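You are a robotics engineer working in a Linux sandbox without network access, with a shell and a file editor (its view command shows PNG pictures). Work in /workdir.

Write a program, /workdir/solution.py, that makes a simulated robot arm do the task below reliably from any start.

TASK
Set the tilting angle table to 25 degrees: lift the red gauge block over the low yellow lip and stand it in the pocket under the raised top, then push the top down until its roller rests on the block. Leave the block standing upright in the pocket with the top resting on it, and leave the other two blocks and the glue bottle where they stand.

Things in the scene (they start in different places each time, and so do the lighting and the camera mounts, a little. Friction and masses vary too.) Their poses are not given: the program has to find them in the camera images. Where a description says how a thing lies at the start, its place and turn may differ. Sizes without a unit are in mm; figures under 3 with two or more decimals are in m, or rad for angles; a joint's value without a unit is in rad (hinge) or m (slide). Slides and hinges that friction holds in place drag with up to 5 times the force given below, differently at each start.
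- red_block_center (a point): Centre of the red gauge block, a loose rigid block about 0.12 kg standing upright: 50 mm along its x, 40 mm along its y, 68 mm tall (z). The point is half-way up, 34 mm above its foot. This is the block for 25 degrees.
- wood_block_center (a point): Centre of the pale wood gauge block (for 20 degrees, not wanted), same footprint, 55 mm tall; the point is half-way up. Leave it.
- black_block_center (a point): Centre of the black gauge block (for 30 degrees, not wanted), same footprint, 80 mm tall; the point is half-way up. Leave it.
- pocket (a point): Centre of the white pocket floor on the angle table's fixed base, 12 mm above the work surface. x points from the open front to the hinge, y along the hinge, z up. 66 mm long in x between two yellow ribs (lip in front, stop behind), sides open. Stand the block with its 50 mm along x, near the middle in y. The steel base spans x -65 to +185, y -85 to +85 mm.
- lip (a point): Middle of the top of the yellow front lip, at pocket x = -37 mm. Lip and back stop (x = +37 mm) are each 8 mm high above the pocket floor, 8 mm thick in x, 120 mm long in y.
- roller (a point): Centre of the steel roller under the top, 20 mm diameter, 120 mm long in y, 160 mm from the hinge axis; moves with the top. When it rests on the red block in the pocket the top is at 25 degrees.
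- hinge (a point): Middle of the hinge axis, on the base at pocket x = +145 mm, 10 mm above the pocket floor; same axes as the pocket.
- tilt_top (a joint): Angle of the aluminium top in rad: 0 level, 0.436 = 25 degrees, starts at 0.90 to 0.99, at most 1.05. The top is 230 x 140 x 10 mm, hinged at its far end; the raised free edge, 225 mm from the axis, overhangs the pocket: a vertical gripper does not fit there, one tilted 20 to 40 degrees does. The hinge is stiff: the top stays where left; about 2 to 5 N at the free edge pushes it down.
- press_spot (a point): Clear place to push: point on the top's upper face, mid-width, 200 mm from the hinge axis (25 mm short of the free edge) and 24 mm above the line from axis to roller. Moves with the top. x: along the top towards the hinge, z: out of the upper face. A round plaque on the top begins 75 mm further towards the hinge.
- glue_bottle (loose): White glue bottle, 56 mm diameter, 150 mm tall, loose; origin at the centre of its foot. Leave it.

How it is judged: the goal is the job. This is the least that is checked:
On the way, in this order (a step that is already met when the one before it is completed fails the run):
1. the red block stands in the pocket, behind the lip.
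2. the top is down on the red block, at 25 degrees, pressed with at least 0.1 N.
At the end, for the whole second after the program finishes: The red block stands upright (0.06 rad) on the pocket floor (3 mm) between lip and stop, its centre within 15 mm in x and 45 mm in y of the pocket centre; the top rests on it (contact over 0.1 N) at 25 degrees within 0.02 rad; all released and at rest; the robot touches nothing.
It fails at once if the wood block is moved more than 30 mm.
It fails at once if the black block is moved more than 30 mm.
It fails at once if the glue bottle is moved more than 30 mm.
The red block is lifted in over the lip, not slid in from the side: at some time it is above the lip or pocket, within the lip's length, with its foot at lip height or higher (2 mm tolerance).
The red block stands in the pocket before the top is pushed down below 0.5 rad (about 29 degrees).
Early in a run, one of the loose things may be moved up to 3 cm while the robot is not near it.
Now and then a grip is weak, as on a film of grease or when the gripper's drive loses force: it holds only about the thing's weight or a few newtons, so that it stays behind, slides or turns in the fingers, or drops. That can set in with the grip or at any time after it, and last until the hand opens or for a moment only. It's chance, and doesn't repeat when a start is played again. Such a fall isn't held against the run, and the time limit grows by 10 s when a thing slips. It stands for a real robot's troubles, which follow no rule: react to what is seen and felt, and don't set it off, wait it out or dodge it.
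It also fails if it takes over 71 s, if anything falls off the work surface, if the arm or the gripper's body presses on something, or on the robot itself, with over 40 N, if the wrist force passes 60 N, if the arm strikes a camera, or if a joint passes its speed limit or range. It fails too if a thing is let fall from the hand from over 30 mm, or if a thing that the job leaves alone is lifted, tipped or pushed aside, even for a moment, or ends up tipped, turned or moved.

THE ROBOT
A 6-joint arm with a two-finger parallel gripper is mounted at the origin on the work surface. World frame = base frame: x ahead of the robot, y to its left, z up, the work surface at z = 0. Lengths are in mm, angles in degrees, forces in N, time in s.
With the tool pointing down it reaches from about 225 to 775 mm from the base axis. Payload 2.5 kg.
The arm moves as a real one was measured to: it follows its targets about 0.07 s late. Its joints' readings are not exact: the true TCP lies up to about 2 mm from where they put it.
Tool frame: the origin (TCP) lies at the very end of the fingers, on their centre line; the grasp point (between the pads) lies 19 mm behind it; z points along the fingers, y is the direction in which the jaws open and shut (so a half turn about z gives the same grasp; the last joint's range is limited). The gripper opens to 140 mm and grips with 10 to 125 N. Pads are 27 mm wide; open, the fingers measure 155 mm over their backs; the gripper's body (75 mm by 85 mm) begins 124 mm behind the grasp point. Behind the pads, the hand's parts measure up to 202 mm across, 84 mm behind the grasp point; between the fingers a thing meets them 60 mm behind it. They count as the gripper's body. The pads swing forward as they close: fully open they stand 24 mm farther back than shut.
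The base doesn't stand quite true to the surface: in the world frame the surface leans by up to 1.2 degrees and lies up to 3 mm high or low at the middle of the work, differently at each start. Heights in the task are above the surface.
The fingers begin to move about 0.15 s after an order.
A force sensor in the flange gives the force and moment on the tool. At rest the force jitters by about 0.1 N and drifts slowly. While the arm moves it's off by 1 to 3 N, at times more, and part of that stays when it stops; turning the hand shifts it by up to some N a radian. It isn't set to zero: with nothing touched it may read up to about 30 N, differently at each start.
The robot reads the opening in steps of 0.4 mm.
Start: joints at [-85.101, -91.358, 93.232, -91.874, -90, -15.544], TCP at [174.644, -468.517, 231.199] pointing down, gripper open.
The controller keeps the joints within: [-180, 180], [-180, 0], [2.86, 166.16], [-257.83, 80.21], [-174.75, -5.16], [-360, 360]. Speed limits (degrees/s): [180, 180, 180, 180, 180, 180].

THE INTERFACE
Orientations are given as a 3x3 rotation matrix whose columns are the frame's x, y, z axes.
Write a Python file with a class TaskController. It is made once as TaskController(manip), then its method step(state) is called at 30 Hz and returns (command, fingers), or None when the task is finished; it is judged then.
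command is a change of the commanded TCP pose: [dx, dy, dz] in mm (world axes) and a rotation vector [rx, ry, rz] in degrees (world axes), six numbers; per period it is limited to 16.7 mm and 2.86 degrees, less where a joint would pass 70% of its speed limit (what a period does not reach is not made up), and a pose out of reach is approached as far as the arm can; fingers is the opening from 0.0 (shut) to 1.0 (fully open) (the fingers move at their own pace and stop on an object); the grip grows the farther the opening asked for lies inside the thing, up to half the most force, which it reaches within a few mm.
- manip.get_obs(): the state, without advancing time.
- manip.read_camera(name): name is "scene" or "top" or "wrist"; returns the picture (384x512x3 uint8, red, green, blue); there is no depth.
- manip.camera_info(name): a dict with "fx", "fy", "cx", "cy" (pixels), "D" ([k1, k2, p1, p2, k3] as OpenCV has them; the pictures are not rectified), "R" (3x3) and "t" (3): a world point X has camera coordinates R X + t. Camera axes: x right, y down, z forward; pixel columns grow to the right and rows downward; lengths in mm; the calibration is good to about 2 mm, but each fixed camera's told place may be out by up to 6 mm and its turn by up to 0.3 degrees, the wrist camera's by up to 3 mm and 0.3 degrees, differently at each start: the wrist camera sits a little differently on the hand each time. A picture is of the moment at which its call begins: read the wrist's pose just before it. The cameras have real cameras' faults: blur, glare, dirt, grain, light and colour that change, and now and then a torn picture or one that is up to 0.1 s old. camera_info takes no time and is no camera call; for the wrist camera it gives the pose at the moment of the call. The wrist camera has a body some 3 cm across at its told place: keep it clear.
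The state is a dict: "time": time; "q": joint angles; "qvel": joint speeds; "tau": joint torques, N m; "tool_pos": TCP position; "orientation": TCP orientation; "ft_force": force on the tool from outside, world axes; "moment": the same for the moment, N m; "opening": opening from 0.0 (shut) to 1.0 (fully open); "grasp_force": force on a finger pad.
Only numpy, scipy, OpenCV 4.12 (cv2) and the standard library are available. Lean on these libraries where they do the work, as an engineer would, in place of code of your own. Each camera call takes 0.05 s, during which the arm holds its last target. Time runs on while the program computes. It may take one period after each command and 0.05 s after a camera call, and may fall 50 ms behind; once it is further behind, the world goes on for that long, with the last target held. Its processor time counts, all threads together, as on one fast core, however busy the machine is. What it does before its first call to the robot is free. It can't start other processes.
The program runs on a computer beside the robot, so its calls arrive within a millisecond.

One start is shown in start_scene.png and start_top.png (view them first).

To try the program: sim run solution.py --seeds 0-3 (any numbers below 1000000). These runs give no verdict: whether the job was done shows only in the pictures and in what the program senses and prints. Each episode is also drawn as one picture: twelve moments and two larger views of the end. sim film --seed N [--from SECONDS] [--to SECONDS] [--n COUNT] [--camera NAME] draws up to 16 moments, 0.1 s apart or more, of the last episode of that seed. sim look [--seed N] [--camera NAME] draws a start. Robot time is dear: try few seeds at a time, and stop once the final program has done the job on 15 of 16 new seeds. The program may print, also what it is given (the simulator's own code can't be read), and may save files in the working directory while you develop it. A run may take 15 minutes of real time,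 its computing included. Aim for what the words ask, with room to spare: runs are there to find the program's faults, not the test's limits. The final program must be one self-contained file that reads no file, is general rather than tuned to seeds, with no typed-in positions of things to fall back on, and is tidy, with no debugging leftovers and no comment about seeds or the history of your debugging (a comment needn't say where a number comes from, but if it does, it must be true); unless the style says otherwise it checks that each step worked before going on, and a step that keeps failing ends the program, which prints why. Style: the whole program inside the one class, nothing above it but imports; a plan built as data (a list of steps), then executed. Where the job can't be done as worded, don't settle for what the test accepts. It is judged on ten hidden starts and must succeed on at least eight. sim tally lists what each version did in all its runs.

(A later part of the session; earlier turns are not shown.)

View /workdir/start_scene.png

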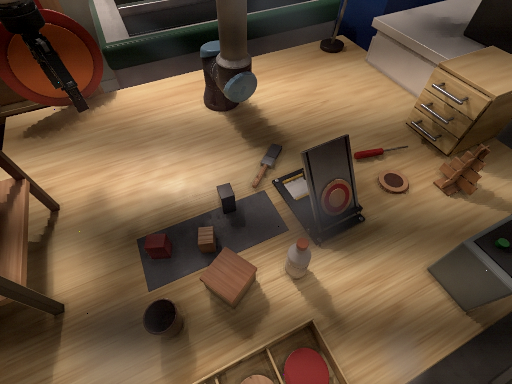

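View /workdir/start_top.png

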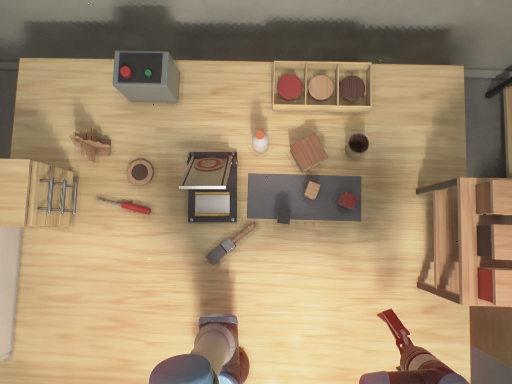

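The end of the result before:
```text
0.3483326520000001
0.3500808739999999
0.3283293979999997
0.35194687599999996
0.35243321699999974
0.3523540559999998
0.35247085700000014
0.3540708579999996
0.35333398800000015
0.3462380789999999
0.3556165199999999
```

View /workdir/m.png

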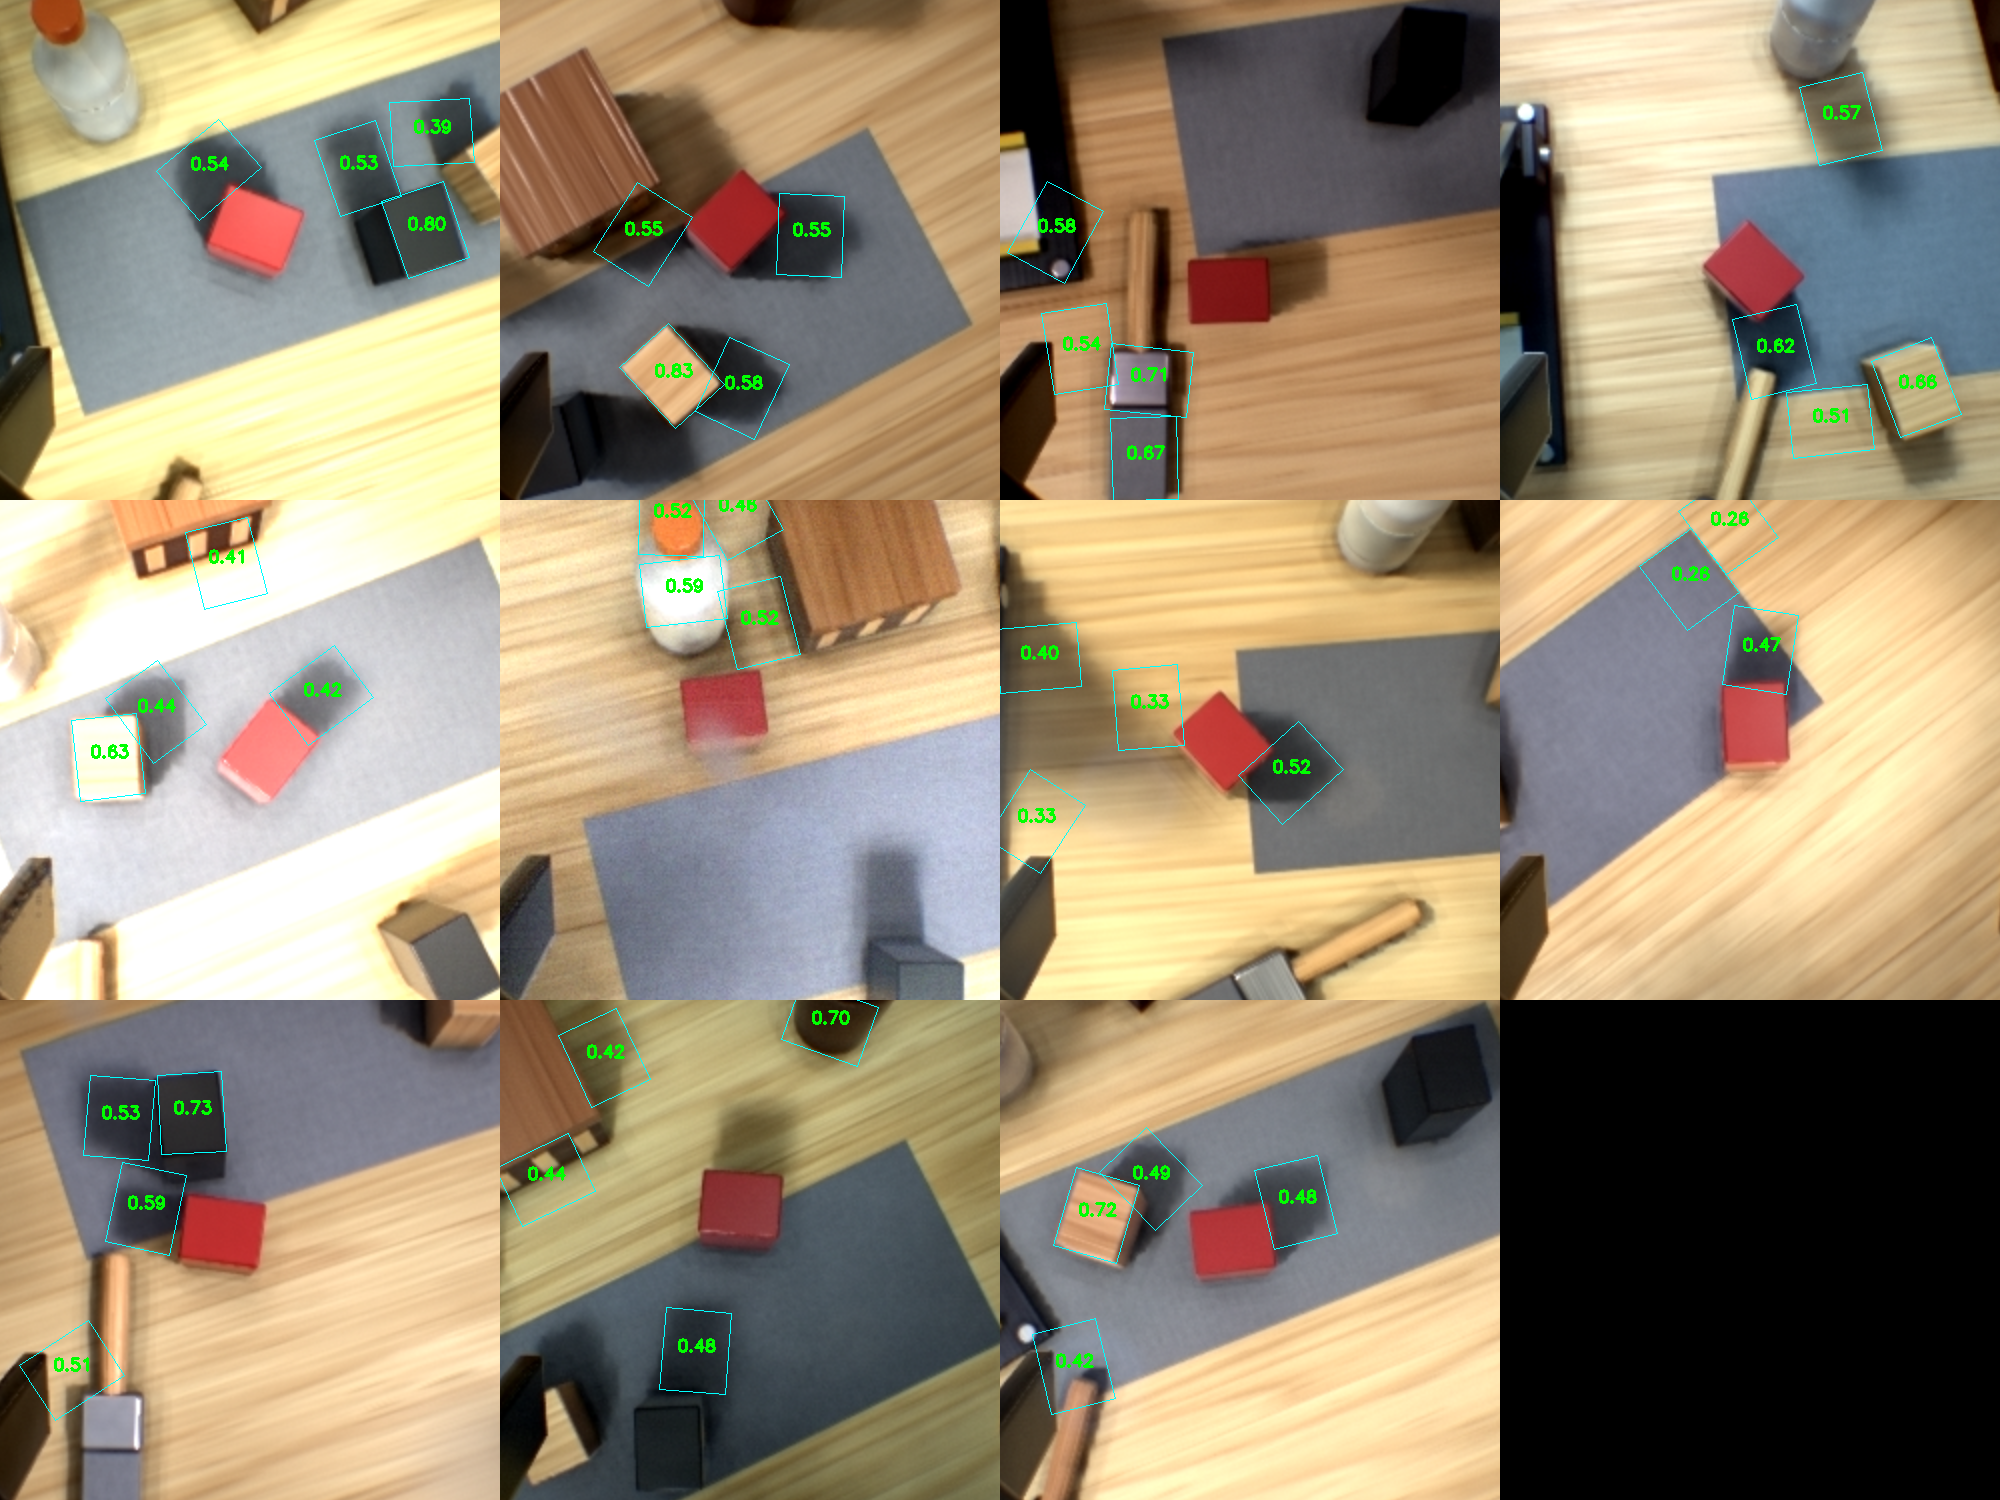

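```bash
cd /workdir/dev; python3 - <<'E'
s=open('t5.py').read()
s=s.replace("""    picture=np.log(cv2.GaussianBlur(image.astype(np.float32),(0,0),0.7)+25.0)
""","""    picture=np.log(cv2.GaussianBlur(image.astype(np.float32),(0,0),0.7)+25.0)
    picture-=cv2.GaussianBlur(picture,(0,0),1.8)
""").replace("g/(g+.15)","g*g/(g*g+.05**2)").replace("length//3","length//2").replace("r>125","r>110").replace("(160,160)","(145,145)")
s=s.replace("""        p=T.project(v[0],T.corners""","""        F=[T.fit_block(v,dict(centre=c+[0,0,h/2],yaw=yaw,pitch=0.,size=np.array([50,40,h])),2,.1) for h in (55,80)]
        m=[f['matched'] if f else 0 for f in F]
        cv2.putText(im,'%.2f %.2f'%tuple(m),tuple((T.project(v[0],c+[0,0,68])*2).astype(int)-[45,-18]),0,.55,(255,0,255),2)
        p=T.project(v[0],T.corners""").replace("; print(time.process_time()-t)","")
s=s.replace("for v,g in V:","""for k in (0,6,7,11):
    x=pickle.load(open(f'../data/w_{k}.pkl','rb'))[2]; V.append(((x[2],np.median(x[3],0).astype('u1')),np.r_[x[1][:2]+[10,0],34]))
for v,g in V:""").replace("mont(L,4","mont(L,5").replace("im[90:590,290:790]","im[150:550,340:740]")
open('t5.py','w').write(s)
E
python3 t5.py
```

View /workdir/m.png

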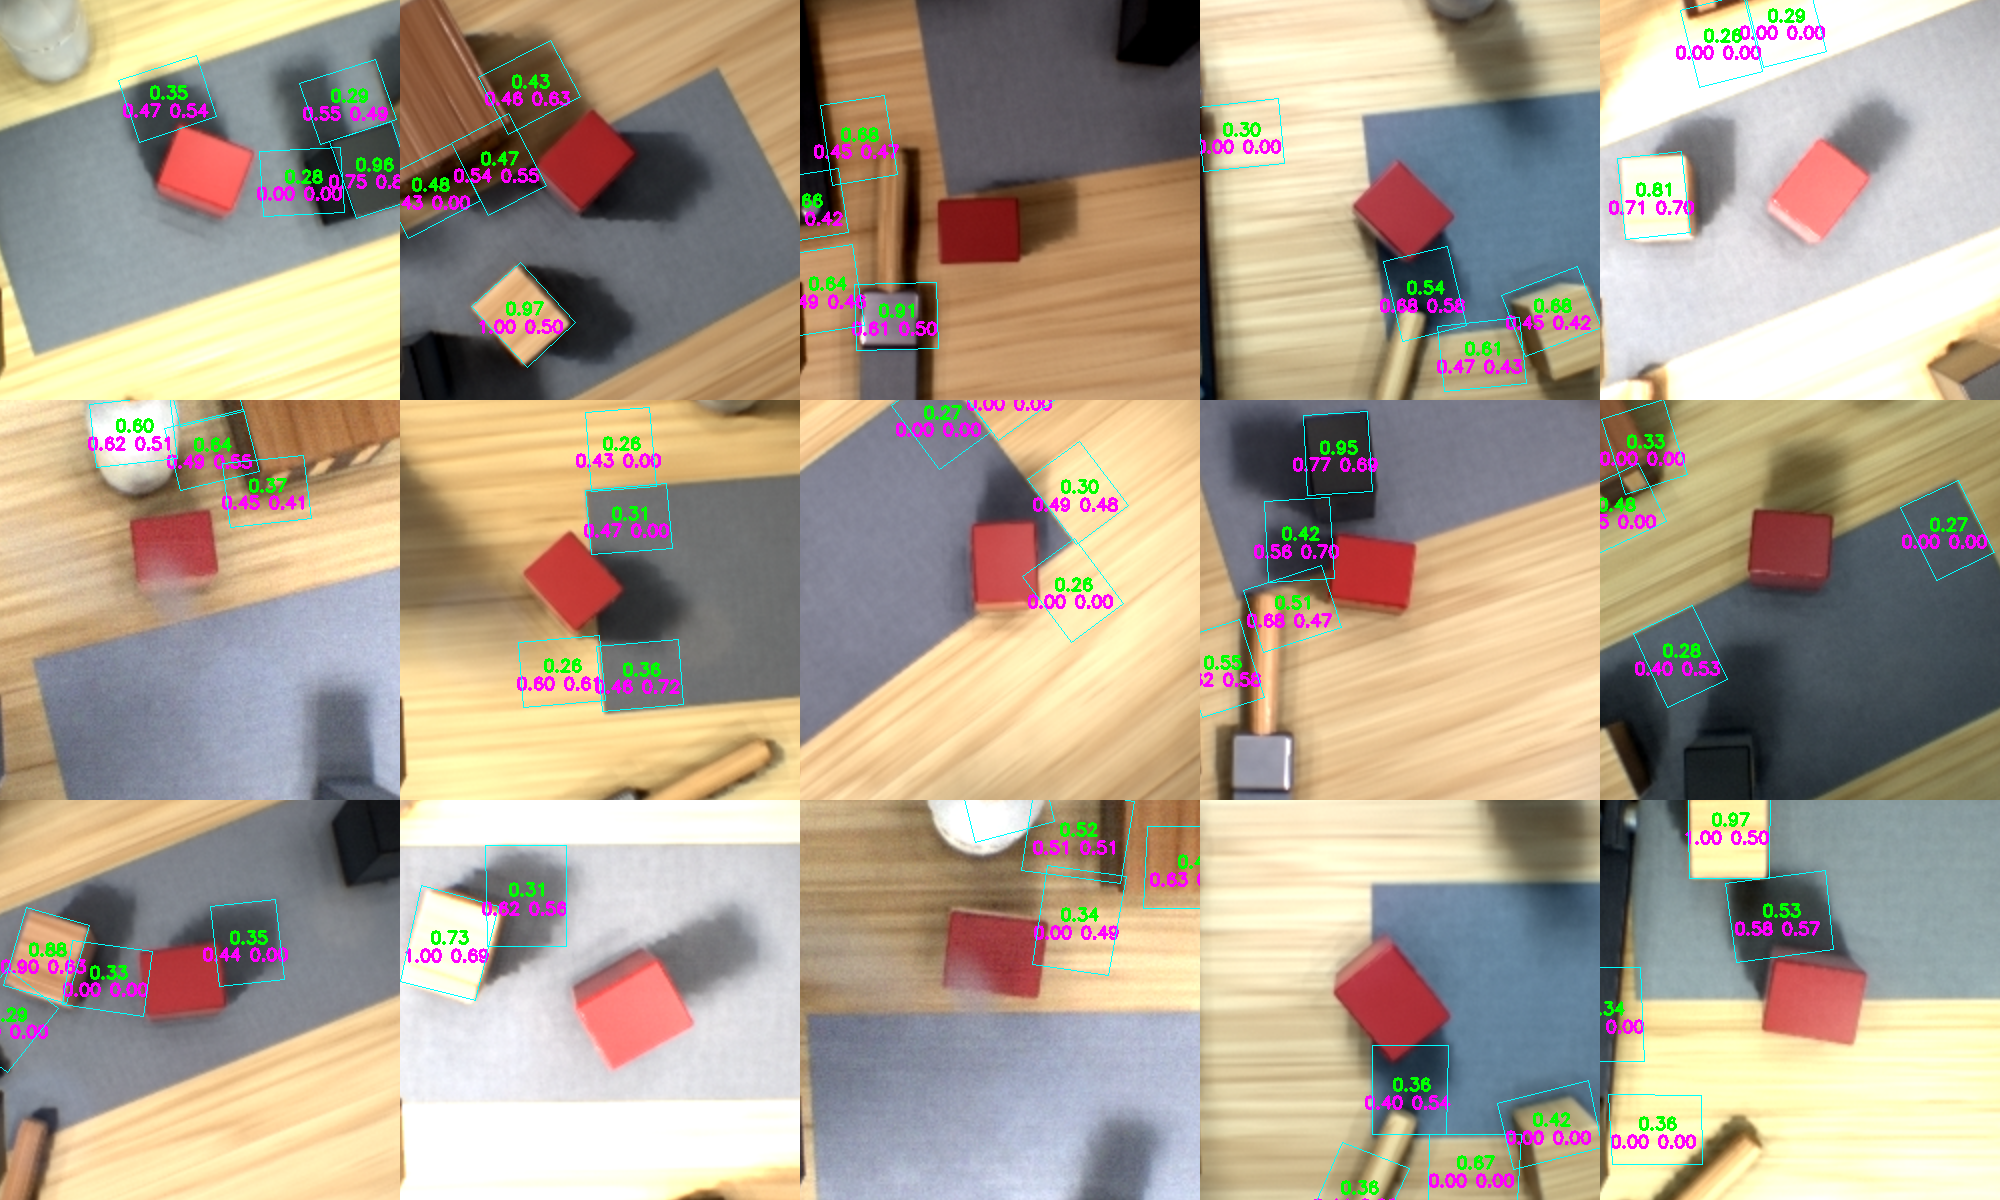

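```bash
cd /workdir; cp solution.py dev/v1.py; cat > solution.py <<'E'
import itertools
from types import SimpleNamespace

import cv2
import numpy as np
from scipy.optimize import least_squares
from scipy.spatial.transform import Rotation


class TaskController:
    """Sets the angle table to 25 degrees with the red gauge block.

    Lengths are in mm and angles in degrees, except the top's angle (rad).
    A pose is [x, y, z, heading, tilt]: the jaws stay level, and the fingers
    point `tilt` away from straight down, towards `heading`.
    A block has a centre, a yaw and a size (along the yaw, across it, upwards).
    Steps and motions are generators that yield one command per period.
    """

    RATE = 30.0
    TRIES = 4

    BLOCK = np.array([50.0, 40.0, 68.0])
    TALLEST_BLOCK = 80.0
    FLOOR = 12.0
    RIB = np.array([8.0, 120.0, 8.0])
    RIB_X = 37.0
    HINGE = np.array([145.0, 0.0, 10.0])
    PRESS_SPOT = (200.0, 24.0)
    TOP_START = (0.90, 0.99)
    TOP_MAX = 1.05
    TOP_GOAL = np.radians(25.0)

    STROKE = 140.0
    PAD_DEPTH = 19.0
    PAD_WIDTH = 27.0

    TILT = 25.0         # of the hand under the raised top
    JAW_GAP = 15.0      # how much wider than the block the jaws open
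    TRAVEL_Z = 260.0    # of the empty hand: above the raised top
    CARRY_Z = 138.0     # of the carried block's centre: above the other blocks

    def __init__(self, manip):
        self.manip = manip
        self.state = None
        self.pose = None        # commanded pose
        self.home = None
        self.fingers = 1.0
        self.pocket = None      # [x, y, z, yaw]
        self.bottle = None
        self.clutter = None     # how busy the bench looks around each point
        self.guess = None       # rough place of the red block, None when unknown
        self.block = None
        self.neighbours = []
        self.grasp = None
        self.held = None        # the gripped block's corners in the tool frame
        self.plan = [
            # name, action, step to go back to if it fails
            ("survey bench", self.survey_bench, "survey bench"),
            ("measure pocket", self.measure_pocket, "survey bench"),
            ("find block", self.find_block, "find block"),
            ("free block", self.free_block, "find block"),
            ("pick block", self.pick_block, "find block"),
            ("carry block", self.carry_block, "find block"),
            ("seat block", self.seat_block, "find block"),
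            ("check block", self.check_block, "find block"),
            ("press top", self.press_top, "press top"),
        ]
        self.commands = self.execute()

    def step(self, state):
        self.state = state
        command = next(self.commands, None)
        return None if command is None else (command, self.fingers)

    def execute(self):
        """Runs the plan. A step returns None if it worked, or else what went wrong."""
        self.pose = self.measured_pose()
        self.home = self.pose.copy()
        names = [name for name, _, _ in self.plan]
        failures = dict.fromkeys(names, 0)
        index = 0
        while index < len(self.plan):
            name, action, fallback = self.plan[index]
            fault = yield from action()
            print(f"{self.state['time']:5.1f} s  {name}: {fault or 'ok'}")
            if fault is None:
                index += 1
                continue
            failures[name] += 1
            if failures[name] >= self.TRIES:
                print(f"giving up, '{name}' keeps failing: {fault}")
                return
            index = names.index(fallback)
        print("done: the top rests on the red block")

    # ------------------------------------------------------------------ steps

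    def survey_bench(self):
        """Finds table, red block and bottle roughly with the fixed cameras."""
        views = yield from self.look_from_afar()
        self.pocket = self.spot_pocket(views[0], self.bench_grid(self.FLOOR), range(-42, 43, 6))
        self.guess = self.spot_block(views)
        self.bottle = self.spot_bottle(views, self.bench_grid(144.0), 0.04)
        self.clutter = self.map_clutter(views[0])
        for name, thing in (("angle table", self.pocket), ("red block", self.guess), ("bottle", self.bottle)):
            if thing is None:
                yield from self.wait(1.0)
                return f"the {name} is not in the pictures"

    def measure_pocket(self):
        """Measures the pocket with the hand turned as for placing, so that
        the wrist camera's mounting error cancels."""
        near = self.aim(self.pocket[:3], self.pocket[3], self.TILT, 110.0)
        far = np.r_[self.from_pocket([-50.0, -70.0, self.TRAVEL_Z - self.FLOOR]), near[3:]]
        yield from self.move(far, settle=False)
        yield from self.move(near)
        pocket = self.fit_pocket(self.photograph("wrist"))
        yield from self.move(far, settle=False)
        if pocket is None:
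            return "the pocket's outline does not fit the picture"
        self.pocket = pocket

    def find_block(self):
        """Looks down on the red block and what stands near it, and chooses a grasp."""
        if self.guess is None:
            self.guess = self.spot_block((yield from self.look_from_afar()))
            if self.guess is None:
                return "the fixed cameras do not see the red block"
        for _ in range(2):
            bearing = np.degrees(np.arctan2(self.guess[1], self.guess[0]))
            tilt = self.TILT if self.on_base(self.guess, 30.0) else 15.0
            yield from self.travel(self.aim([*self.guess[:2], 34.0], bearing, tilt, 240.0), fingers=1.0)
            view = self.photograph("wrist")
            self.block = self.identify_block(view, self.guess, 90.0)
            if self.block is None:
                self.guess = None
                return "the red block is not under the wrist camera"
            offset = np.linalg.norm((self.block.centre - self.guess)[:2])
            self.guess = self.block.centre
            if offset < 45.0:
                break
        bottle = self.spot_bottle([view], self.grid(self.bottle[:2], (70.0, 70.0), 1.5, self.bottle[2]), 0.06)
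        if bottle is not None:
            self.bottle = bottle
        self.neighbours = self.spot_neighbours(view, self.block.centre)
        self.grasp = self.choose_grasp()
        if self.grasp.room < -3.0:
            return "there is no room for the hand beside the block"

    def free_block(self):
        """If the block is hemmed in or has fallen over, stands it on a clear part of the bench."""
        for _ in range(2):
            if self.grasp.final:
                return None
            fault = (yield from self.pick_block()) or (yield from self.put_aside()) or (yield from self.find_block())
            if fault:
                return fault
        if not self.grasp.final:
            return "the block still cannot be gripped for the pocket"

    def pick_block(self):
        """Grips the block and lifts it a little to see that it comes along."""
        grasp, width = self.grasp, self.grasp.size[1]
        self.fingers = (width + self.JAW_GAP) / self.STROKE
        block = SimpleNamespace(centre=self.block.centre, yaw=grasp.heading, size=grasp.size)
        yield from self.move(self.aim(block.centre, block.yaw, grasp.tilt, 150.0))
        block = self.confirm_block(block, 10.0)
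        if block is None:
            return "the block is not where it was seen"
        pose = self.grasp_pose(block, grasp.tilt)
        yield from self.move(self.raised(pose, 110.0), self.raised(pose, 65.0), speed=200.0)
        if self.confirm_block(block, 6.0) is None:
            return "the block moved as the hand came near"
        if (yield from self.move(pose, speed=70.0, stop=self.force_guard(7.0))):
            yield from self.move(self.raised(pose, 100.0))
            return "the fingers met something on the way down"

        yield from self.set_jaws(0.0)
        before = self.fit_block(self.photograph("wrist"), block, 6.0)
        if not self.holding():
            yield from self.let_go()
            return "the jaws did not close on the block"
        self.held = (self.block_corners(block) - pose[:3]) @ self.tool_axes(pose)
        lift = np.array([0.0, 0.0, 18.0])
        yield from self.move(self.raised(pose, lift[2]), speed=60.0)
        expected = SimpleNamespace(centre=before.centre + lift, yaw=before.yaw, size=before.size)
        slip = self.fit_block(self.photograph("wrist"), expected, 12.0, (7, 4, 3)).centre - expected.centre
        if not self.holding() or self.state["grasp_force"] < 20.0 or np.linalg.norm(slip * [2, 2, 1]) > 7.0:
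            yield from self.move(pose, speed=30.0, stop=self.force_guard(6.0))
            yield from self.let_go()
            return "the grip is weak"

    def put_aside(self):
        """Sets the gripped block down on a clear spot, turning it upright if the grasp is for that."""
        spot = self.clear_spot()
        tilt = self.grasp.tilt - self.grasp.turn
        goals = [self.holding_pose(spot, self.pose[3] + turn, tilt) for turn in (0, 45, -45, 90, -90, 135, -135)]
        goal = next((pose for pose in goals if self.roomy(pose)), goals[0])
        fault = yield from self.carry(self.raised(goal, 45.0))
        if fault:
            return fault
        yield from self.feel_down(goal, -14.0)
        self.guess = spot
        yield from self.let_go()

    def carry_block(self):
        """Takes the block to the front of the table and over the lip."""
        return (yield from self.carry(self.seating_pose(-60.0, 70.0), self.seating_pose(0.0, 42.0)))

    def seat_block(self):
        """Lowers the block on to the pocket floor. If it touches early it may
        be on a rib, so it feels for a deeper place before letting go."""
        x = 0.0
        first = yield from self.feel_down(self.seating_pose(x), -14.0)
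        if first > 1.0:
            for x in (7.0, -7.0, 0.0):
                yield from self.move(self.raised(self.pose, 12.0), speed=60.0, settle=False)
                yield from self.move(self.seating_pose(x, first + 12.0), speed=60.0)
                if (yield from self.feel_down(self.seating_pose(x), -14.0)) < first - 4.0:
                    break
        self.guess = self.from_pocket([x, 0.0, 0.0])
        held = self.holding()
        yield from self.let_go()
        if not held:
            return "the block fell out of the hand"

    def check_block(self):
        """Makes sure that the block stands squarely in the pocket."""
        yield from self.settle()
        block = self.identify_block(self.photograph("wrist"), self.guess, 40.0)
        if block is None or not self.upright(block):
            return "the block does not stand in the pocket"
        x, y, _ = self.to_pocket(block.centre)
        if abs(x) > 10.0 or abs(y) > 30.0 or abs(self.wrap(block.yaw - self.pocket[3], 180.0)) > 15.0:
            return "the block is not square in the pocket"

    def press_top(self):
        """Pushes the top along its arc with the shut fingers until the block stops it."""
        start, slow, end = self.TOP_MAX + 0.01, self.TOP_GOAL + 0.05, self.TOP_GOAL - 0.06
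        yield from self.travel(self.pressing_pose(start), fingers=0.0)
        zero = np.array(self.state["ft_force"])
        drag = []

        def push():
            return np.linalg.norm(self.state["ft_force"] - zero)

        def stopped():
            drag.append(push())
            return drag[-1] > min(np.median(drag) + 10.0, 46.0)

        arc = [self.pressing_pose(angle) for angle in np.linspace(start, slow, 16)[1:]]
        if (yield from self.move(*arc, speed=60.0, settle=False, stop=lambda: push() > 40.0)):
            fault = "the top jammed on the way down"
        else:
            angle = yield from self.creep(self.pressing_pose, slow, end, 8.0 / self.PRESS_SPOT[0], stopped)
            yield from self.wait(0.3)
            fault = None if end < angle < slow - 0.015 else "the block did not stop the top at 25 degrees"
        yield from self.move(self.raised(self.pose, 8.0), speed=15.0, settle=False)
        yield from self.move(self.raised(self.pose, 70.0))
        return fault

    # ----------------------------------------------------------------- motion

    def wait(self, seconds):
        for _ in range(round(seconds * self.RATE)):
            yield np.zeros(6)

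    def command(self, pose):
        """The command that takes the commanded pose to `pose`."""
        turn = Rotation.from_matrix(self.tool_axes(pose) @ self.tool_axes(self.pose).T)
        shift = pose[:3] - self.pose[:3]
        self.pose = np.array(pose)
        return np.r_[shift, turn.as_rotvec(degrees=True)]

    def move(self, *poses, speed=320.0, settle=True, stop=lambda: False):
        """Moves smoothly through the poses, easing off when a joint runs fast.
        Returns True if `stop` cut the move short."""
        path = np.array([self.pose, *poses])
        legs = np.diff(path, axis=0)
        seconds = np.maximum(np.linalg.norm(legs[:, :3], axis=1) / speed, np.linalg.norm(legs[:, 3:], axis=1) / 75.0)
        marks = np.r_[0.0, np.cumsum(seconds + 1e-9)]
        periods = int(max(marks[-1] * np.pi / 2, 0.35) * self.RATE) + 1
        phase = 0.0
        while phase < 1.0:
            if stop():
                return True
            pace = np.clip((125.0 - np.abs(self.state["qvel"]).max()) / 45.0, 0.3, 1.0)
            phase = min(1.0, phase + pace / periods)
            at = marks[-1] * (1.0 - np.cos(np.pi * phase)) / 2
            yield self.command(np.array([np.interp(at, marks, column) for column in path.T]))
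        if settle:
            yield from self.settle()
        return stop()

    def settle(self):
        """Lets the arm come to rest, and makes up for any motion that the controller clipped."""
        yield from self.wait(0.27)
        goal, actual = self.pose, self.measured_pose()
        actual[3] = goal[3] + self.wrap(actual[3] - goal[3], 360.0)
        if np.abs(actual - goal).max() > 1.5:
            self.pose = actual
            yield from self.move(goal, settle=False)
            yield from self.wait(0.27)

    def creep(self, pose_at, start, end, rate, stop):
        """Follows pose_at(s) at a steady rate until `stop` fires. Returns the s reached."""
        for s in np.linspace(start, end, int(abs(end - start) / rate * self.RATE) + 2):
            yield self.command(pose_at(s))
            if stop():
                break
        return s

    def feel_down(self, pose, lowest):
        """Lowers the hand until it meets something. Returns its height above `pose`."""
        zero = self.state["ft_force"][2]
        return (yield from self.creep(lambda height: self.raised(pose, height), self.pose[2] - pose[2], lowest, 13.0,
                                      lambda: self.state["ft_force"][2] > zero + 5.0))

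    def travel(self, goal, fingers):
        """Takes the empty hand to `goal` over the top of everything."""
        up, over = (self.raised(pose, max(0.0, self.TRAVEL_Z - pose[2])) for pose in (self.pose, goal))
        if up[2] > self.pose[2] + 20.0:
            yield from self.move(up, settle=False)
        self.fingers = fingers
        yield from self.move(over, goal, speed=400.0)

    def carry(self, *poses):
        """Takes the gripped block up, across and down through the poses, watching the grip."""
        up, over = (self.raised(pose, self.CARRY_Z - self.held_corners(pose)[:, 2].mean())
                    for pose in (self.pose, poses[0]))
        for path, speed in (([up], 150.0), (self.choose_route(up, over), 250.0), (poses, 130.0)):
            if (yield from self.move(*path, speed=speed, settle=False, stop=lambda: not self.holding())):
                self.guess = self.held_corners(self.measured_pose()).mean(axis=0)
                yield from self.let_go()
                return "the block fell out of the hand"
        yield from self.settle()

    def look_from_afar(self):
        """Takes the arm out of the way and returns the fixed cameras' views."""
        if np.abs(self.pose - self.home).max() > 1.0:
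            yield from self.travel(self.home, fingers=1.0)
        return [self.photograph(name) for name in ("top", "scene")]

    def set_jaws(self, width):
        """Sends the fingers to a width and waits until they stop."""
        self.fingers = width / self.STROKE
        yield from self.wait(0.3)
        for _ in range(15):
            before = self.state["opening"]
            yield from self.wait(0.1)
            if abs(self.state["opening"] - before) < 0.004:
                break

    def let_go(self):
        """Opens the jaws and backs out, along the fingers as far as there is room."""
        yield from self.set_jaws(self.grasp.size[1] + self.JAW_GAP)
        back = self.aim(self.pose[:3], *self.pose[3:], 110.0)
        up = self.raised(self.pose, 100.0)
        out = max(back, up, key=lambda pose: min(self.hand_room([(self.pose + pose) / 2, pose]), 20.0))
        yield from self.move(out, speed=200.0, settle=False)

    def holding(self):
        return abs(self.state["opening"] * self.STROKE - self.grasp.size[1]) < 5.0

    def force_guard(self, limit):
        """A test for whether the wrist force has changed by `limit` from now."""
        zero = np.array(self.state["ft_force"])
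        return lambda: np.linalg.norm(self.state["ft_force"] - zero) > limit

    # --------------------------------------------------------------- geometry

    @staticmethod
    def wrap(angle, period):
        return (angle + period / 2) % period - period / 2

    @staticmethod
    def about_z(angle):
        c, s = np.cos(np.radians(angle)), np.sin(np.radians(angle))
        return np.array([[c, -s, 0.0], [s, c, 0.0], [0.0, 0.0, 1.0]])

    @staticmethod
    def corners(size):
        """The corners of a box; every second one belongs to its upper face."""
        return np.array(list(itertools.product((-0.5, 0.5), repeat=3))) * size

    @staticmethod
    def raised(pose, height):
        return pose + np.array([0.0, 0.0, height, 0.0, 0.0])

    def tool_axes(self, pose):
        c, s = np.cos(np.radians(pose[4])), np.sin(np.radians(pose[4]))
        return self.about_z(pose[3]) @ np.array([[c, 0.0, s], [0.0, -1.0, 0.0], [s, 0.0, -c]])

    def measured_pose(self):
        axes = np.asarray(self.state["orientation"])
        angles = np.arctan2(axes[0, 1], -axes[1, 1]), np.arctan2(axes[2, 0], -axes[2, 2])
        return np.r_[self.state["tool_pos"], np.degrees(angles)]

    def from_pocket(self, points):
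        return np.asarray(points) @ self.about_z(self.pocket[3]).T + self.pocket[:3]

    def to_pocket(self, points):
        return (points - self.pocket[:3]) @ self.about_z(self.pocket[3])

    def on_base(self, point, margin):
        x, y, _ = self.to_pocket(point)
        return -65.0 - margin < x < 185.0 + margin and abs(y) < 85.0 + margin

    def upright(self, block):
        return block.size[2] == self.BLOCK[2]

    def block_corners(self, block):
        return self.corners(block.size) @ self.about_z(block.yaw).T + block.centre

    def held_corners(self, pose):
        return self.held @ self.tool_axes(pose).T + pose[:3]

    def aim(self, point, heading, tilt, distance):
        """The pose whose fingers point at `point` from `distance` away."""
        pose = np.r_[point, heading, tilt]
        pose[:3] -= distance * self.tool_axes(pose)[:, 2]
        return pose

    def grasp_pose(self, block, tilt):
        """Grips over the centre of mass, high enough to keep the fingertips off the bench."""
        height = max(block.size[2] - 17.0, 33.0)
        return self.aim(block.centre + [0.0, 0.0, height - block.size[2] / 2], block.yaw, tilt, -self.PAD_DEPTH)

    def holding_pose(self, foot, heading, tilt):
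        """The pose that brings the middle of the gripped block's underside to `foot`."""
        pose = np.r_[0.0, 0.0, 0.0, heading, tilt]
        corners = self.held_corners(pose)
        pose[:3] = foot - np.r_[corners[:, :2].mean(axis=0), corners[:, 2].min()]
        return pose

    def seating_pose(self, x, height=0.0):
        return self.holding_pose(self.from_pocket([x, 0.0, height]), self.pocket[3], self.grasp.tilt)

    def pressing_pose(self, angle):
        """The pose with the near edge of the fingertips on the press spot."""
        (along, above), c, s = self.PRESS_SPOT, np.cos(angle), np.sin(angle)
        spot = self.HINGE + [above * s - along * c, 0.0, along * s + above * c]
        pose = np.r_[self.from_pocket(spot), self.pocket[3], 10.0]
        pose[:3] += self.PAD_WIDTH / 2 * self.tool_axes(pose)[:, 0]
        return pose

    # --------------------------------------------------------------- planning

    def hand_points(self, opening):
        """Points that outline the hand, in the tool frame."""
        half = opening / 2
        boxes = [((0, 0, -19), (13.5, half + 7.5, 19)),         # fingertips
                 ((0, 0, -55), (13.5, half + 13.0, 17)),        # pad holders
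                 ((0, 0, -116), (15, half + 33.0, 44)),         # finger links
                 ((0, 0, -170), (19, 66, 12)),                  # knuckles
                 ((0, 0, -243), (38, 43, 100)),                 # body and wrist
                 ((75, -23, -224), (22, 22, 22))]               # camera
        return np.vstack([np.array(list(itertools.product(*(np.linspace(-h, h, int(h / 8) + 2) for h in size))))
                          + centre for centre, size in boxes])

    @staticmethod
    def outside(*excess):
        """Least signed distance from a convex body, given how far the points are past its faces."""
        excess = np.column_stack(excess)
        return np.min(np.linalg.norm(np.maximum(excess, 0.0), axis=1) + np.minimum(excess.max(axis=1), 0.0))

    def clearance(self, points):
        """Least distance from the points to the bottle, the other blocks and the raised top."""
        radial = np.linalg.norm(points[:, :2] - self.bottle[:2], axis=1)
        gaps = [self.outside(radial - radius, points[:, 2] - height) for radius, height in ((28, 120), (18, 150))]
        for block in self.neighbours:
            local = (points - block.centre) @ self.about_z(block.yaw)
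            gaps.append(self.outside(np.abs(local) - block.size / 2))
        local = self.to_pocket(points) - self.HINGE
        for angle in self.TOP_START:
            along = local @ [-np.cos(angle), 0.0, np.sin(angle)]
            above = local @ [np.sin(angle), 0.0, np.cos(angle)]
            beside = np.abs(local[:, 1]) - 72.0
            gaps.append(self.outside(np.abs(along - 105.0) - 120.0, np.abs(above - 20.0) - 7.0, beside))
            gaps.append(self.outside(np.abs(along - 160.0) - 13.0, np.abs(above - 2.0) - 14.0, beside))
        return min(gaps)

    def hand_room(self, poses, opening=None):
        hand = self.hand_points(opening or self.fingers * self.STROKE)
        return self.clearance(np.vstack([hand @ self.tool_axes(pose).T + pose[:3] for pose in poses]))

    def reachable(self, pose):
        """Whether the wrist stays clear of the base axis and short of full stretch."""
        wrist = pose[:3] - 344.0 * self.tool_axes(pose)[:, 2]
        radius = np.hypot(*wrist[:2])
        return radius > 190.0 and np.hypot(radius - 100.0, wrist[2] - 163.0) < 805.0

    def roomy(self, pose):
        poses = [pose, self.raised(pose, 100.0), self.aim(pose[:3], *pose[3:], 110.0)]
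        return all(map(self.reachable, poses)) and self.hand_room(poses, 70.0) > 30.0

    def choose_grasp(self):
        """The grasp that takes the job furthest and still has room.

        A final grasp can take the block into the pocket, one with a turn stands
        a lying block up, and the others only serve to move it aside.
        """
        upright = self.upright(self.block)
        kinds = [(quarter, tilt, True) for quarter in (0, 2)
                 for tilt in ((self.TILT, self.TILT + 10.0) if upright else (45.0, 55.0))]
        kinds += [(quarter, tilt, False) for quarter in range(4) for tilt in (5.0, 25.0)]
        options = []
        for quarter, tilt, useful in kinds:
            size = self.block.size[[1, 0, 2]] if quarter % 2 else self.block.size
            heading = self.wrap(self.block.yaw + 90.0 * quarter, 360.0)
            pose = self.grasp_pose(SimpleNamespace(centre=self.block.centre, yaw=heading, size=size), tilt)
            poses = [self.raised(pose, height) for height in (0.0, 35.0, 70.0, 110.0)]
            poses.append(self.aim(self.block.centre, heading, tilt, 150.0))
            room = self.hand_room(poses, size[1] + self.JAW_GAP) if all(map(self.reachable, poses)) else -np.inf
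            merit = min(room, 25.0) - 0.03 * abs(heading - self.pocket[3]) - 0.2 * tilt + 100.0 * (useful and room > 6.0)
            options.append(SimpleNamespace(heading=heading, tilt=tilt, size=size, room=room, merit=merit,
                                           final=useful and upright, turn=90.0 * (useful and not upright)))
        return max(options, key=lambda grasp: grasp.merit)

    def choose_route(self, start, goal):
        """A level curve to `goal`: straight if there is room, else bent towards the robot."""
        first, last = self.to_pocket(start[:3]), self.to_pocket(goal[:3])
        corner = self.from_pocket([min(first[0], last[0]) - 30.0, first[1], 0.0])
        s = np.linspace(0.0, 1.0, 13)[1:, None]
        routes = []
        for bend, turned in ((0.0, 0.5), (1.0, 0.5), (1.0, 1.0), (1.0, 0.0)):
            middle = (start + goal) / 2
            middle[:2] += bend * (corner[:2] - middle[:2])
            middle[3:] = start[3:] + turned * (goal[3:] - start[3:])
            routes.append((1 - s) ** 2 * start + 2 * s * (1 - s) * middle + s ** 2 * goal)

        def merit(route):
            block = self.clearance(np.vstack([self.held_corners(pose) for pose in route]))
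            return min(self.hand_room(route, self.grasp.size[1]), block + 15.0, 35.0) + 20.0 * all(map(self.reachable, route))

        return max(routes, key=merit)

    def clear_spot(self):
        """A bare place on the bench, in easy reach, away from the table and close to the block."""
        grid = self.bench_grid(0.0)
        local = self.to_pocket(grid)
        cost = self.clutter + np.linalg.norm(grid - self.block.centre, axis=2) / 1500.0
        cost[np.abs(np.linalg.norm(grid, axis=2) - 490.0) > 80.0] = np.inf
        cost[np.hypot(local[..., 0] - 50.0, local[..., 1]) < 260.0] = np.inf
        return grid.reshape(-1, 3)[cost.argmin()]

    # --------------------------------------------------------- picture tools

    def photograph(self, name):
        """A view: calibration and picture. The median of three frames removes a torn one."""
        camera = self.manip.camera_info(name)
        a, b, c = (self.manip.read_camera(name) for _ in range(3))
        return camera, np.maximum(np.minimum(a, b), np.minimum(np.maximum(a, b), c)).astype(np.float32)

    @staticmethod
    def eye(camera):
        return -np.asarray(camera["t"]) @ camera["R"]

    @staticmethod
    def project(camera, points):
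        """Pixels of an array of points of any shape."""
        local = points @ np.asarray(camera["R"]).T + camera["t"]
        x, y = local[..., 0] / local[..., 2], local[..., 1] / local[..., 2]
        k1, k2, p1, p2, k3 = camera["D"]
        r2 = np.minimum(x * x + y * y, 1.5)
        gain = 1 + r2 * (k1 + r2 * (k2 + r2 * k3))
        u = x * gain + 2 * p1 * x * y + p2 * (r2 + 2 * x * x)
        v = y * gain + 2 * p2 * x * y + p1 * (r2 + 2 * y * y)
        return np.stack([camera["fx"] * u + camera["cx"], camera["fy"] * v + camera["cy"]], axis=-1)

    @staticmethod
    def tint(image, colour):
        """How strongly each pixel shows a colour, largely regardless of the light."""
        r, g, b = cv2.split(cv2.GaussianBlur(image, (0, 0), 0.7))
        total = r + g + b + 30.0
        if colour == "bright":
            return np.log(total)
        if colour == "red":
            return (r - 2 * g + b) / total
        if colour == "orange":
            return np.minimum(r - g, 2 * (g - b)) / total
        return (np.minimum(r, g) - b) / total

    @staticmethod
    def sample(picture, pixels):
        return cv2.remap(picture, pixels.astype(np.float32), None, cv2.INTER_LINEAR, borderMode=cv2.BORDER_REPLICATE)

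    @staticmethod
    def grid(centre, half, cell, height):
        """Points of a level grid, x down the rows and y along them."""
        x, y = np.meshgrid(*(c + np.arange(-h, h + cell / 2, cell) for c, h in zip(centre, half)), indexing="ij")
        return np.dstack([x, y, np.full_like(x, height)])

    def bench_grid(self, height):
        """A 3 mm grid over the bench in front of the robot, out to just past its reach."""
        return self.grid((520.0, 0.0), (330.0, 561.0), 3.0, height)

    def plan_view(self, view, colour, grid):
        """The view's tint as it would lie on a level grid."""
        return self.sample(self.tint(view[1], colour), self.project(view[0], grid))

    @staticmethod
    def ring(inner, outer, cell):
        n = int(outer / cell)
        radius = np.hypot(*np.mgrid[-n:n + 1, -n:n + 1]) * cell
        return ((radius >= inner) & (radius < outer)).astype(np.uint8)

    def fit_edges(self, view, edges, start, spread, reaches, darker_outside=False):
        """Fits [x, y, z, yaw] of a wire model to the edges in a picture.

        `spread` is how far each may be from `start`, and `reaches` how many pixels
        each round searches. Also returns the share of the model that lies on an edge.
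        """
        camera, image = view
        picture = cv2.GaussianBlur(image, (0, 0), 0.7)
        points, ahead = [], []
        for a, b in np.asarray(edges, float):
            length = np.linalg.norm(b - a)
            along = np.linspace(3.0, length - 3.0, int(length / 2.5))[:, None]
            points.extend(a + (b - a) * along / length)
            ahead.extend(a + (b - a) * (along + 1.0) / length)
        points, ahead = np.array(points), np.array(ahead)

        def seen_at(p, model):
            return self.project(camera, model @ self.about_z(p[3]).T + p[:3])

        params = start
        for reach in reaches:
            pixels = seen_at(params, points)
            tangents = seen_at(params, ahead) - pixels
            tangents /= np.linalg.norm(tangents, axis=1, keepdims=True)
            normals = tangents[:, ::-1] * [-1.0, 1.0]
            offsets = np.arange(-reach - 0.75, reach + 0.8, 0.25)
            lines = pixels[:, None] + offsets[:, None] * normals[:, None]
            profile = sum(self.sample(picture, lines + shift * tangents[:, None]) for shift in (-1.5, 0.0, 1.5)) / 3
            change, offsets = profile[:, :-6] - profile[:, 6:], offsets[3:-3]
            strength = change @ [0.3, 0.59, 0.11] if darker_outside else np.linalg.norm(change, axis=2)
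            best = (strength * (1.0 - 0.4 * (offsets / reach) ** 2)).argmax(axis=1)
            clear = strength[np.arange(len(best)), best] > 8.0
            found = pixels + offsets[best, None] * normals

            def misfit(p):
                return ((seen_at(p, points) - found) * normals).sum(axis=1)[clear]

            def cost(p):
                error = misfit(p)
                return np.r_[error / (1.0 + (6.0 * error / reach) ** 2) ** 0.3, 2.0 * (p - start) / spread]

            params = least_squares(cost, params, max_nfev=12).x
        return params, np.sum(np.abs(misfit(params)) < 1.2) / len(points)

    # ------------------------------------------------------- finding things

    def spot_pocket(self, view, grid, yaws):
        """Matches a light floor with yellow ribs on a dark base. Returns [x, y, z, yaw] or None."""
        pictures = [self.plan_view(view, colour, grid) for colour in ("bright", "yellow")]
        patch = self.grid((0.0, 0.0), (90.0, 90.0), grid[1, 0, 0] - grid[0, 0, 0], 0.0)
        best, pocket = 0.55, None
        for yaw in yaws:
            x, y, _ = np.moveaxis(patch @ self.about_z(yaw), -1, 0)
            base = ((x > -63) & (x < 50) & (np.abs(y) < 82)).astype(np.float32)
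            floor = (np.abs(x) < self.RIB_X + 4) & (np.abs(y) < self.RIB[1] / 2)
            score = 0.0
            for picture, shape in zip(pictures, (floor, floor & (np.abs(x) > self.RIB_X - 4))):
                shape = cv2.GaussianBlur(shape.astype(np.float32), (0, 0), 1.0)
                shape = (shape - np.average(shape, weights=base)) * base
                spread = cv2.filter2D(picture ** 2, -1, base) - cv2.filter2D(picture, -1, base) ** 2 / base.sum()
                score += cv2.filter2D(picture, -1, shape / np.linalg.norm(shape)) / np.sqrt(np.abs(spread) + 0.01) / 2
            if score.max() > best:
                best, pocket = score.max(), np.r_[grid.reshape(-1, 3)[score.argmax()], yaw]
        return pocket

    def fit_pocket(self, view):
        """Fits the outline of floor and ribs against the dark base. Returns [x, y, z, yaw] or None."""
        grid = self.grid(self.pocket[:2], (120.0, 120.0), 1.5, self.FLOOR + 4.0)
        start = self.spot_pocket(view, grid, self.pocket[3] + np.arange(-8.0, 8.1, 2.0))
        if start is None:
            return None
        start[2] = self.FLOOR
        outer, inner = self.RIB_X + self.RIB[0] / 2, self.RIB_X - self.RIB[0] / 2
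        y, z = self.RIB[1] / 2, self.RIB[2]
        edges = [[(outer, -y, z), (outer, y, z)], [(inner, y, 0), (-inner, y, 0)],
                 [(-outer, y, 0), (-outer, -y, 0)], [(-inner, -y, 0), (inner, -y, 0)]]
        pocket, matched = self.fit_edges(view, edges, start, np.array([10.0, 10.0, 2.5, 5.0]), (5, 4, 3), True)
        return pocket if matched > 0.6 else None

    def spot_block(self, views):
        """Finds a block-sized red patch that both fixed cameras see in one place."""
        grid = self.bench_grid(42.0)
        scores = []
        for view, outer in zip(views, (55.0, 70.0)):
            red = cv2.GaussianBlur(self.plan_view(view, "red", grid), (0, 0), 1.2)
            inside, around = self.ring(0.0, 12.0, 3.0), self.ring(outer, outer + 5.0, 3.0)
            scores.append(cv2.erode(red, inside) - cv2.dilate(red, around))
        score = (np.min(scores, axis=0) + np.mean(scores, axis=0)) / 2
        score[np.hypot(grid[..., 0], grid[..., 1]) > 830.0] = 0.0
        return grid.reshape(-1, 3)[score.argmax()] if score.max() > 0.05 else None

    def spot_bottle(self, views, grid, least):
        """Finds the bottle's orange cap on a grid at its height."""
        cell = grid[1, 0, 0] - grid[0, 0, 0]
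        cap, around = self.ring(0.0, 14.0, cell), self.ring(22.0, 34.0, cell)
        kernel = np.pad(cap / cap.sum(), (len(around) - len(cap)) // 2) - around / around.sum()
        scores = []
        for view in views:
            pixels = self.project(view[0], grid)
            framed = np.all((pixels > 12) & (pixels < np.array(view[1].shape[1::-1]) - 12), axis=-1)
            scores.append(cv2.filter2D(self.plan_view(view, "orange", grid), -1, kernel) * framed)
        score = (np.min(scores, axis=0) + np.mean(scores, axis=0)) / 2
        return grid.reshape(-1, 3)[score.argmax()] if score.max() > least else None

    def map_clutter(self, view):
        """The strongest edge within a hand's breadth of each point of the bench."""
        plan = cv2.GaussianBlur(self.plan_view(view, "bright", self.bench_grid(0.0)), (0, 0), 1.0)
        return cv2.dilate(cv2.morphologyEx(plan, cv2.MORPH_GRADIENT, np.ones((3, 3))), self.ring(0.0, 90.0, 3.0))

    def identify_block(self, view, near, radius):
        """Finds the red block around `near`, standing or lying, on the bench or on the table's base."""
        supports = [self.pocket[2]] * self.on_base(near, 40.0) + [0.0] * (not self.on_base(near, -20.0))
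        blocks = [self.detect_block(view, np.r_[near[:2], support + size[2] / 2], size, radius)
                  for support in supports for size in (self.BLOCK, self.BLOCK[[2, 1, 0]], self.BLOCK[[2, 0, 1]])]
        return max(filter(None, blocks), key=lambda block: block.quality + 0.1 * self.upright(block), default=None)

    def confirm_block(self, block, tolerance):
        """Measures the block again, or returns None if it is not within `tolerance` of its place."""
        seen = self.detect_block(self.photograph("wrist"), block.centre, block.size, 40.0)
        if seen is None:
            return None
        turned = self.wrap(seen.yaw - block.yaw, 180.0)
        seen.yaw = block.yaw + turned
        self.guess = seen.centre
        return seen if np.linalg.norm((seen.centre - block.centre)[:2]) < tolerance and abs(turned) < 10.0 else None

    def detect_block(self, view, near, size, radius):
        """Finds a red box of this size with its centre within `radius` of `near`.

        Its upper face must look red. Its glossy sides may, but often mirror the bench.
        """
        eye = self.eye(view[0])
        height = near[2] + size[2] / 2
        block = SimpleNamespace(centre=np.array(near), yaw=0.0, size=size)
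        yaws = np.arange(0.0, 180.0, 12.0)
        for cell, reach in ((2.0, radius), (1.0, 12.0)):
            grid = self.grid(block.centre[:2], (reach + 60.0,) * 2, cell, height)
            red = self.plan_view(view, "red", grid)
            within = np.linalg.norm(grid[..., :2] - block.centre[:2], axis=2) <= reach
            full = np.clip(0.7 * cv2.blur(red, (int(20 / cell),) * 2)[within].max(), 0.08, 0.2)
            red = np.clip((red / full - 0.3) / 0.7, 0.0, 1.0).astype(np.float32)
            half = int(60.0 / cell)
            matches = []
            for block.yaw in yaws:
                corners = self.block_corners(block)
                seen = eye + (corners - eye) * (height - eye[2]) / (corners[:, 2:] - eye[2])
                cells = np.round(8 * ((seen - block.centre)[:, 1::-1] / cell + half)).astype(np.int32)
                shape = np.zeros((2 * half + 1,) * 2, np.float32)
                cv2.fillConvexPoly(shape, cv2.convexHull(cells), 1.0, shift=3)
                cv2.fillConvexPoly(shape, cv2.convexHull(cells[1::2].copy()), 2.0, shift=3)
                score = (cv2.filter2D(red, -1, shape) - np.sum(shape > 1.5)) * within * cell ** 2
                matches.append((score.max(), block.yaw, *grid.reshape(-1, 3)[score.argmax(), :2]))
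            area, block.yaw, *block.centre[:2] = max(matches)
            if area < 0.3 * size[0] * size[1]:
                return None
            yaws = block.yaw + np.arange(-9.0, 9.1, 3.0)
        block = self.fit_block(view, block, 2.5)
        block.quality += area / 3000.0
        return block

    def fit_block(self, view, block, height_spread, reaches=(5, 4, 3)):
        """Fits the edges of those faces of the block that are turned to the camera."""
        corners = self.corners(block.size)
        eye = (self.eye(view[0]) - block.centre) @ self.about_z(block.yaw)
        facing = np.sign(corners) * (eye - corners) > 0.08 * np.linalg.norm(eye)
        edges = [(corners[i], corners[j]) for i, j in itertools.combinations(range(8), 2)
                 if np.sum(corners[i] != corners[j]) == 1 and np.any(facing[i] & (corners[i] == corners[j]))]
        p, matched = self.fit_edges(view, edges, np.r_[block.centre, block.yaw],
                                    np.array([10.0, 10.0, height_spread, 10.0]), reaches)
        return SimpleNamespace(centre=p[:3], yaw=p[3], size=block.size, quality=matched)

    def spot_neighbours(self, view, near):
        """Finds other gauge blocks around `near` by the four sharp edges of their upper faces."""
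        camera, image = view
        picture = np.log(cv2.GaussianBlur(image, (0, 0), 0.7) + 25.0)
        picture -= cv2.GaussianBlur(picture, (0, 0), 1.8)
        cell, size, origin = 1.25, np.r_[self.BLOCK[:2], self.TALLEST_BLOCK], np.r_[near[:2], 0.0]
        flat = self.grid((0.0, 0.0), (140.0, 140.0), cell, 0.0)
        searched = np.abs(np.linalg.norm(flat, axis=2) - 77.0) < 30.0

        def edge_strength(plan, axis):
            length = int(0.8 * size[1 - axis] / cell) | 1
            window = np.roll([1, length], 1 - axis)
            slope = cv2.blur(cv2.Sobel(plan, -1, axis, 1 - axis, scale=0.25), (window + 1) // 2)
            power = np.sum(slope ** 2, axis=2)
            return cv2.dilate(cv2.blur(power / (power + 0.05 ** 2), window), np.ones((3, 3)))

        found = []
        for yaw in np.arange(0.0, 180.0, 7.5):
            grid = flat @ self.about_z(yaw).T + origin
            eye = (self.eye(camera) - origin) @ self.about_z(yaw)
            plans = [self.sample(picture, self.project(camera, grid + [0.0, 0.0, z])) for z in (self.BLOCK[2], 0.0)]
            sides = []
            for axis in (0, 1):
                strengths = [edge_strength(plan, axis) for plan in plans]
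                for sign in (-1, 1):
                    upper, lower = (np.roll(s, -sign * round(size[axis] / 2 / cell), axis) for s in strengths)
                    # On a side that faces the camera, the foot may show better than the upper edge.
                    facing = sign * (eye[axis] - flat[..., axis]) > size[axis] / 2
                    sides.append(np.maximum(upper, facing * (upper + 3 * lower) / 4))
            score = searched * (np.min(sides, axis=0) + np.mean(sides, axis=0)) / 2
            peaks = (score > 0.7) & (score == cv2.dilate(score, np.ones((15, 15))))
            found += [(value, yaw, *centre[:2]) for value, centre in zip(score[peaks], grid[peaks])]
        blocks = []
        for _, yaw, x, y in sorted(found, reverse=True):
            centre = np.array([x, y, size[2] / 2])
            if all(np.linalg.norm(centre - block.centre) > 40.0 for block in blocks):
                blocks.append(SimpleNamespace(centre=centre, yaw=yaw, size=size))
        return blocks[:2]
E
cat > dev/mk.py <<'E'
# builds dev/run.py = solution + recording hooks (+ optional forced drop for testing the recovery)
import sys
src=open('/workdir/solution.py').read()
src+='''

import pickle
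np.set_printoptions(suppress=True,precision=1,linewidth=200)
DROP=%s
_Base=TaskController
def _f(b):
    if isinstance(b,list): return [_f(x) for x in b]
    if isinstance(b,SimpleNamespace): return ' '.join(f'{k}={np.round(v,2)}' for k,v in vars(b).items())
    return b
class TaskController(_Base):
    def __init__(s,m):
        super().__init__(m); s._shots=[]; s._tr=[]; s._t0=None
        s._k='%%d'%%abs(m.camera_info('top')['t'][0]*1000); print('key',s._k)
        for n in ('fit_pocket','identify_block','confirm_block','choose_grasp','spot_neighbours','clear_spot'):
            def w(*a,n=n,f=getattr(s,n)):
                r=f(*a); print('      ',n,_f(r)); return r
            setattr(s,n,w)
    def fit_block(s,v,b,h,*a):
        r=super().fit_block(v,b,h,*a)
        if h>10: print('       slip',r.centre-b.centre,round(r.quality,2))
        return r
    def creep(s,*a):
        r=yield from super().creep(*a); print('       creep',round(r,3)); return r
    def choose_route(s,*a):
        if s._t0 is None: s._t0=s.state['time']
        r=super().choose_route(*a); print('       route room',round(s.hand_room(r,40.))); return r
    def photograph(s,name,*a,**k):
        v=super().photograph(name,*a,**k); s._shots.append((s.state['time'],name,s.pose.copy(),(v[0],v[1].astype('u1')))); return v
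    def step(s,st):
        r=super().step(st); s._tr.append(np.r_[st['time'],st['tool_pos'],st['ft_force'],st['opening']*140,st['grasp_force'],st['q'],st['moment']])
        if r is None or len(s._tr)%%300==0: pickle.dump((s._shots,np.array(s._tr)),open(f'/workdir/data/r_{s._k}.pkl','wb'))
        if DROP and r and s._t0 and 0<st['time']-s._t0-DROP<0.35: return r[0],0.4
        return r
'''%(sys.argv[1] if len(sys.argv)>1 else 0)
open('/workdir/dev/run.py','w').write(src)
E
cat > dev/t6.py <<'E'
from t1 import *
import glob
for f in sorted(glob.glob('../data/r_*.pkl')):
    S,tr=pickle.load(open(f,'rb')); V=[(s[3][0],s[3][1].astype('f')) for s in S]
    T.pocket=T.spot_pocket(V[0],T.bench_grid(12),range(-42,43,6)); T.pocket=T.fit_pocket(V[2]); T.bottle=T.spot_bottle(V[:2],T.bench_grid(144),.04); T.clutter=T.map_clutter(V[0])
    t=time.process_time(); T.block=T.identify_block(V[3],T.spot_block(V[:2]),90); t1=time.process_time(); T.neighbours=T.spot_neighbours(V[3],T.block.centre); t2=time.process_time(); g=T.choose_grasp(); t3=time.process_time()
    print(f[10:],T.pocket,T.block.centre,T.block.size,[n.centre[:2] for n in T.neighbours],round(g.heading),g.tilt,round(g.room),g.final,T.clear_spot(),np.diff([t,t1,t2,t3]))
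    c=T.block.centre
    print('    over',[ (round(b.quality,2) if b else None) for b in [T.detect_block(V[3],np.r_[c[:2],z[2]/2],z,40) for z in (T.BLOCK,T.BLOCK[[2,1,0]],T.BLOCK[[2,0,1]])]],
      'pocket',[ (round(b.quality,2) if b else None) for b in [T.detect_block(V[-1],T.pocket[:3]+[0,0,z[2]/2],z,40) for z in (T.BLOCK,T.BLOCK[[2,1,0]],T.BLOCK[[2,0,1]])]])
E
cd dev; python3 t6.py
```

```text
Traceback (most recent call last):
  File "/workdir/dev/t6.py", line 6, in <module>
    t=time.process_time(); T.block=T.identify_block(V[3],T.spot_block(V[:2]),90); t1=time.process_time(); T.neighbours=T.spot_neighbours(V[3],T.block.centre); t2=time.process_time(); g=T.choose_grasp(); t3=time.process_time()
                                   ~~~~~~~~~~~~~~~~^^^^^^^^^^^^^^^^^^^^^^^^^^^^^
  File "/workdir/solution.py", line 720, in identify_block
    supports = [self.pocket[2]] * self.on_base(near, 40.0) + [0.0] * (not self.on_base(near, -20.0))
               ~~~~~~~~~~~~~~~~~^~~~~~~~~~~~~~~~~~~~~~~~~~
TypeError: can't multiply sequence by non-int of type 'numpy.bool'
```

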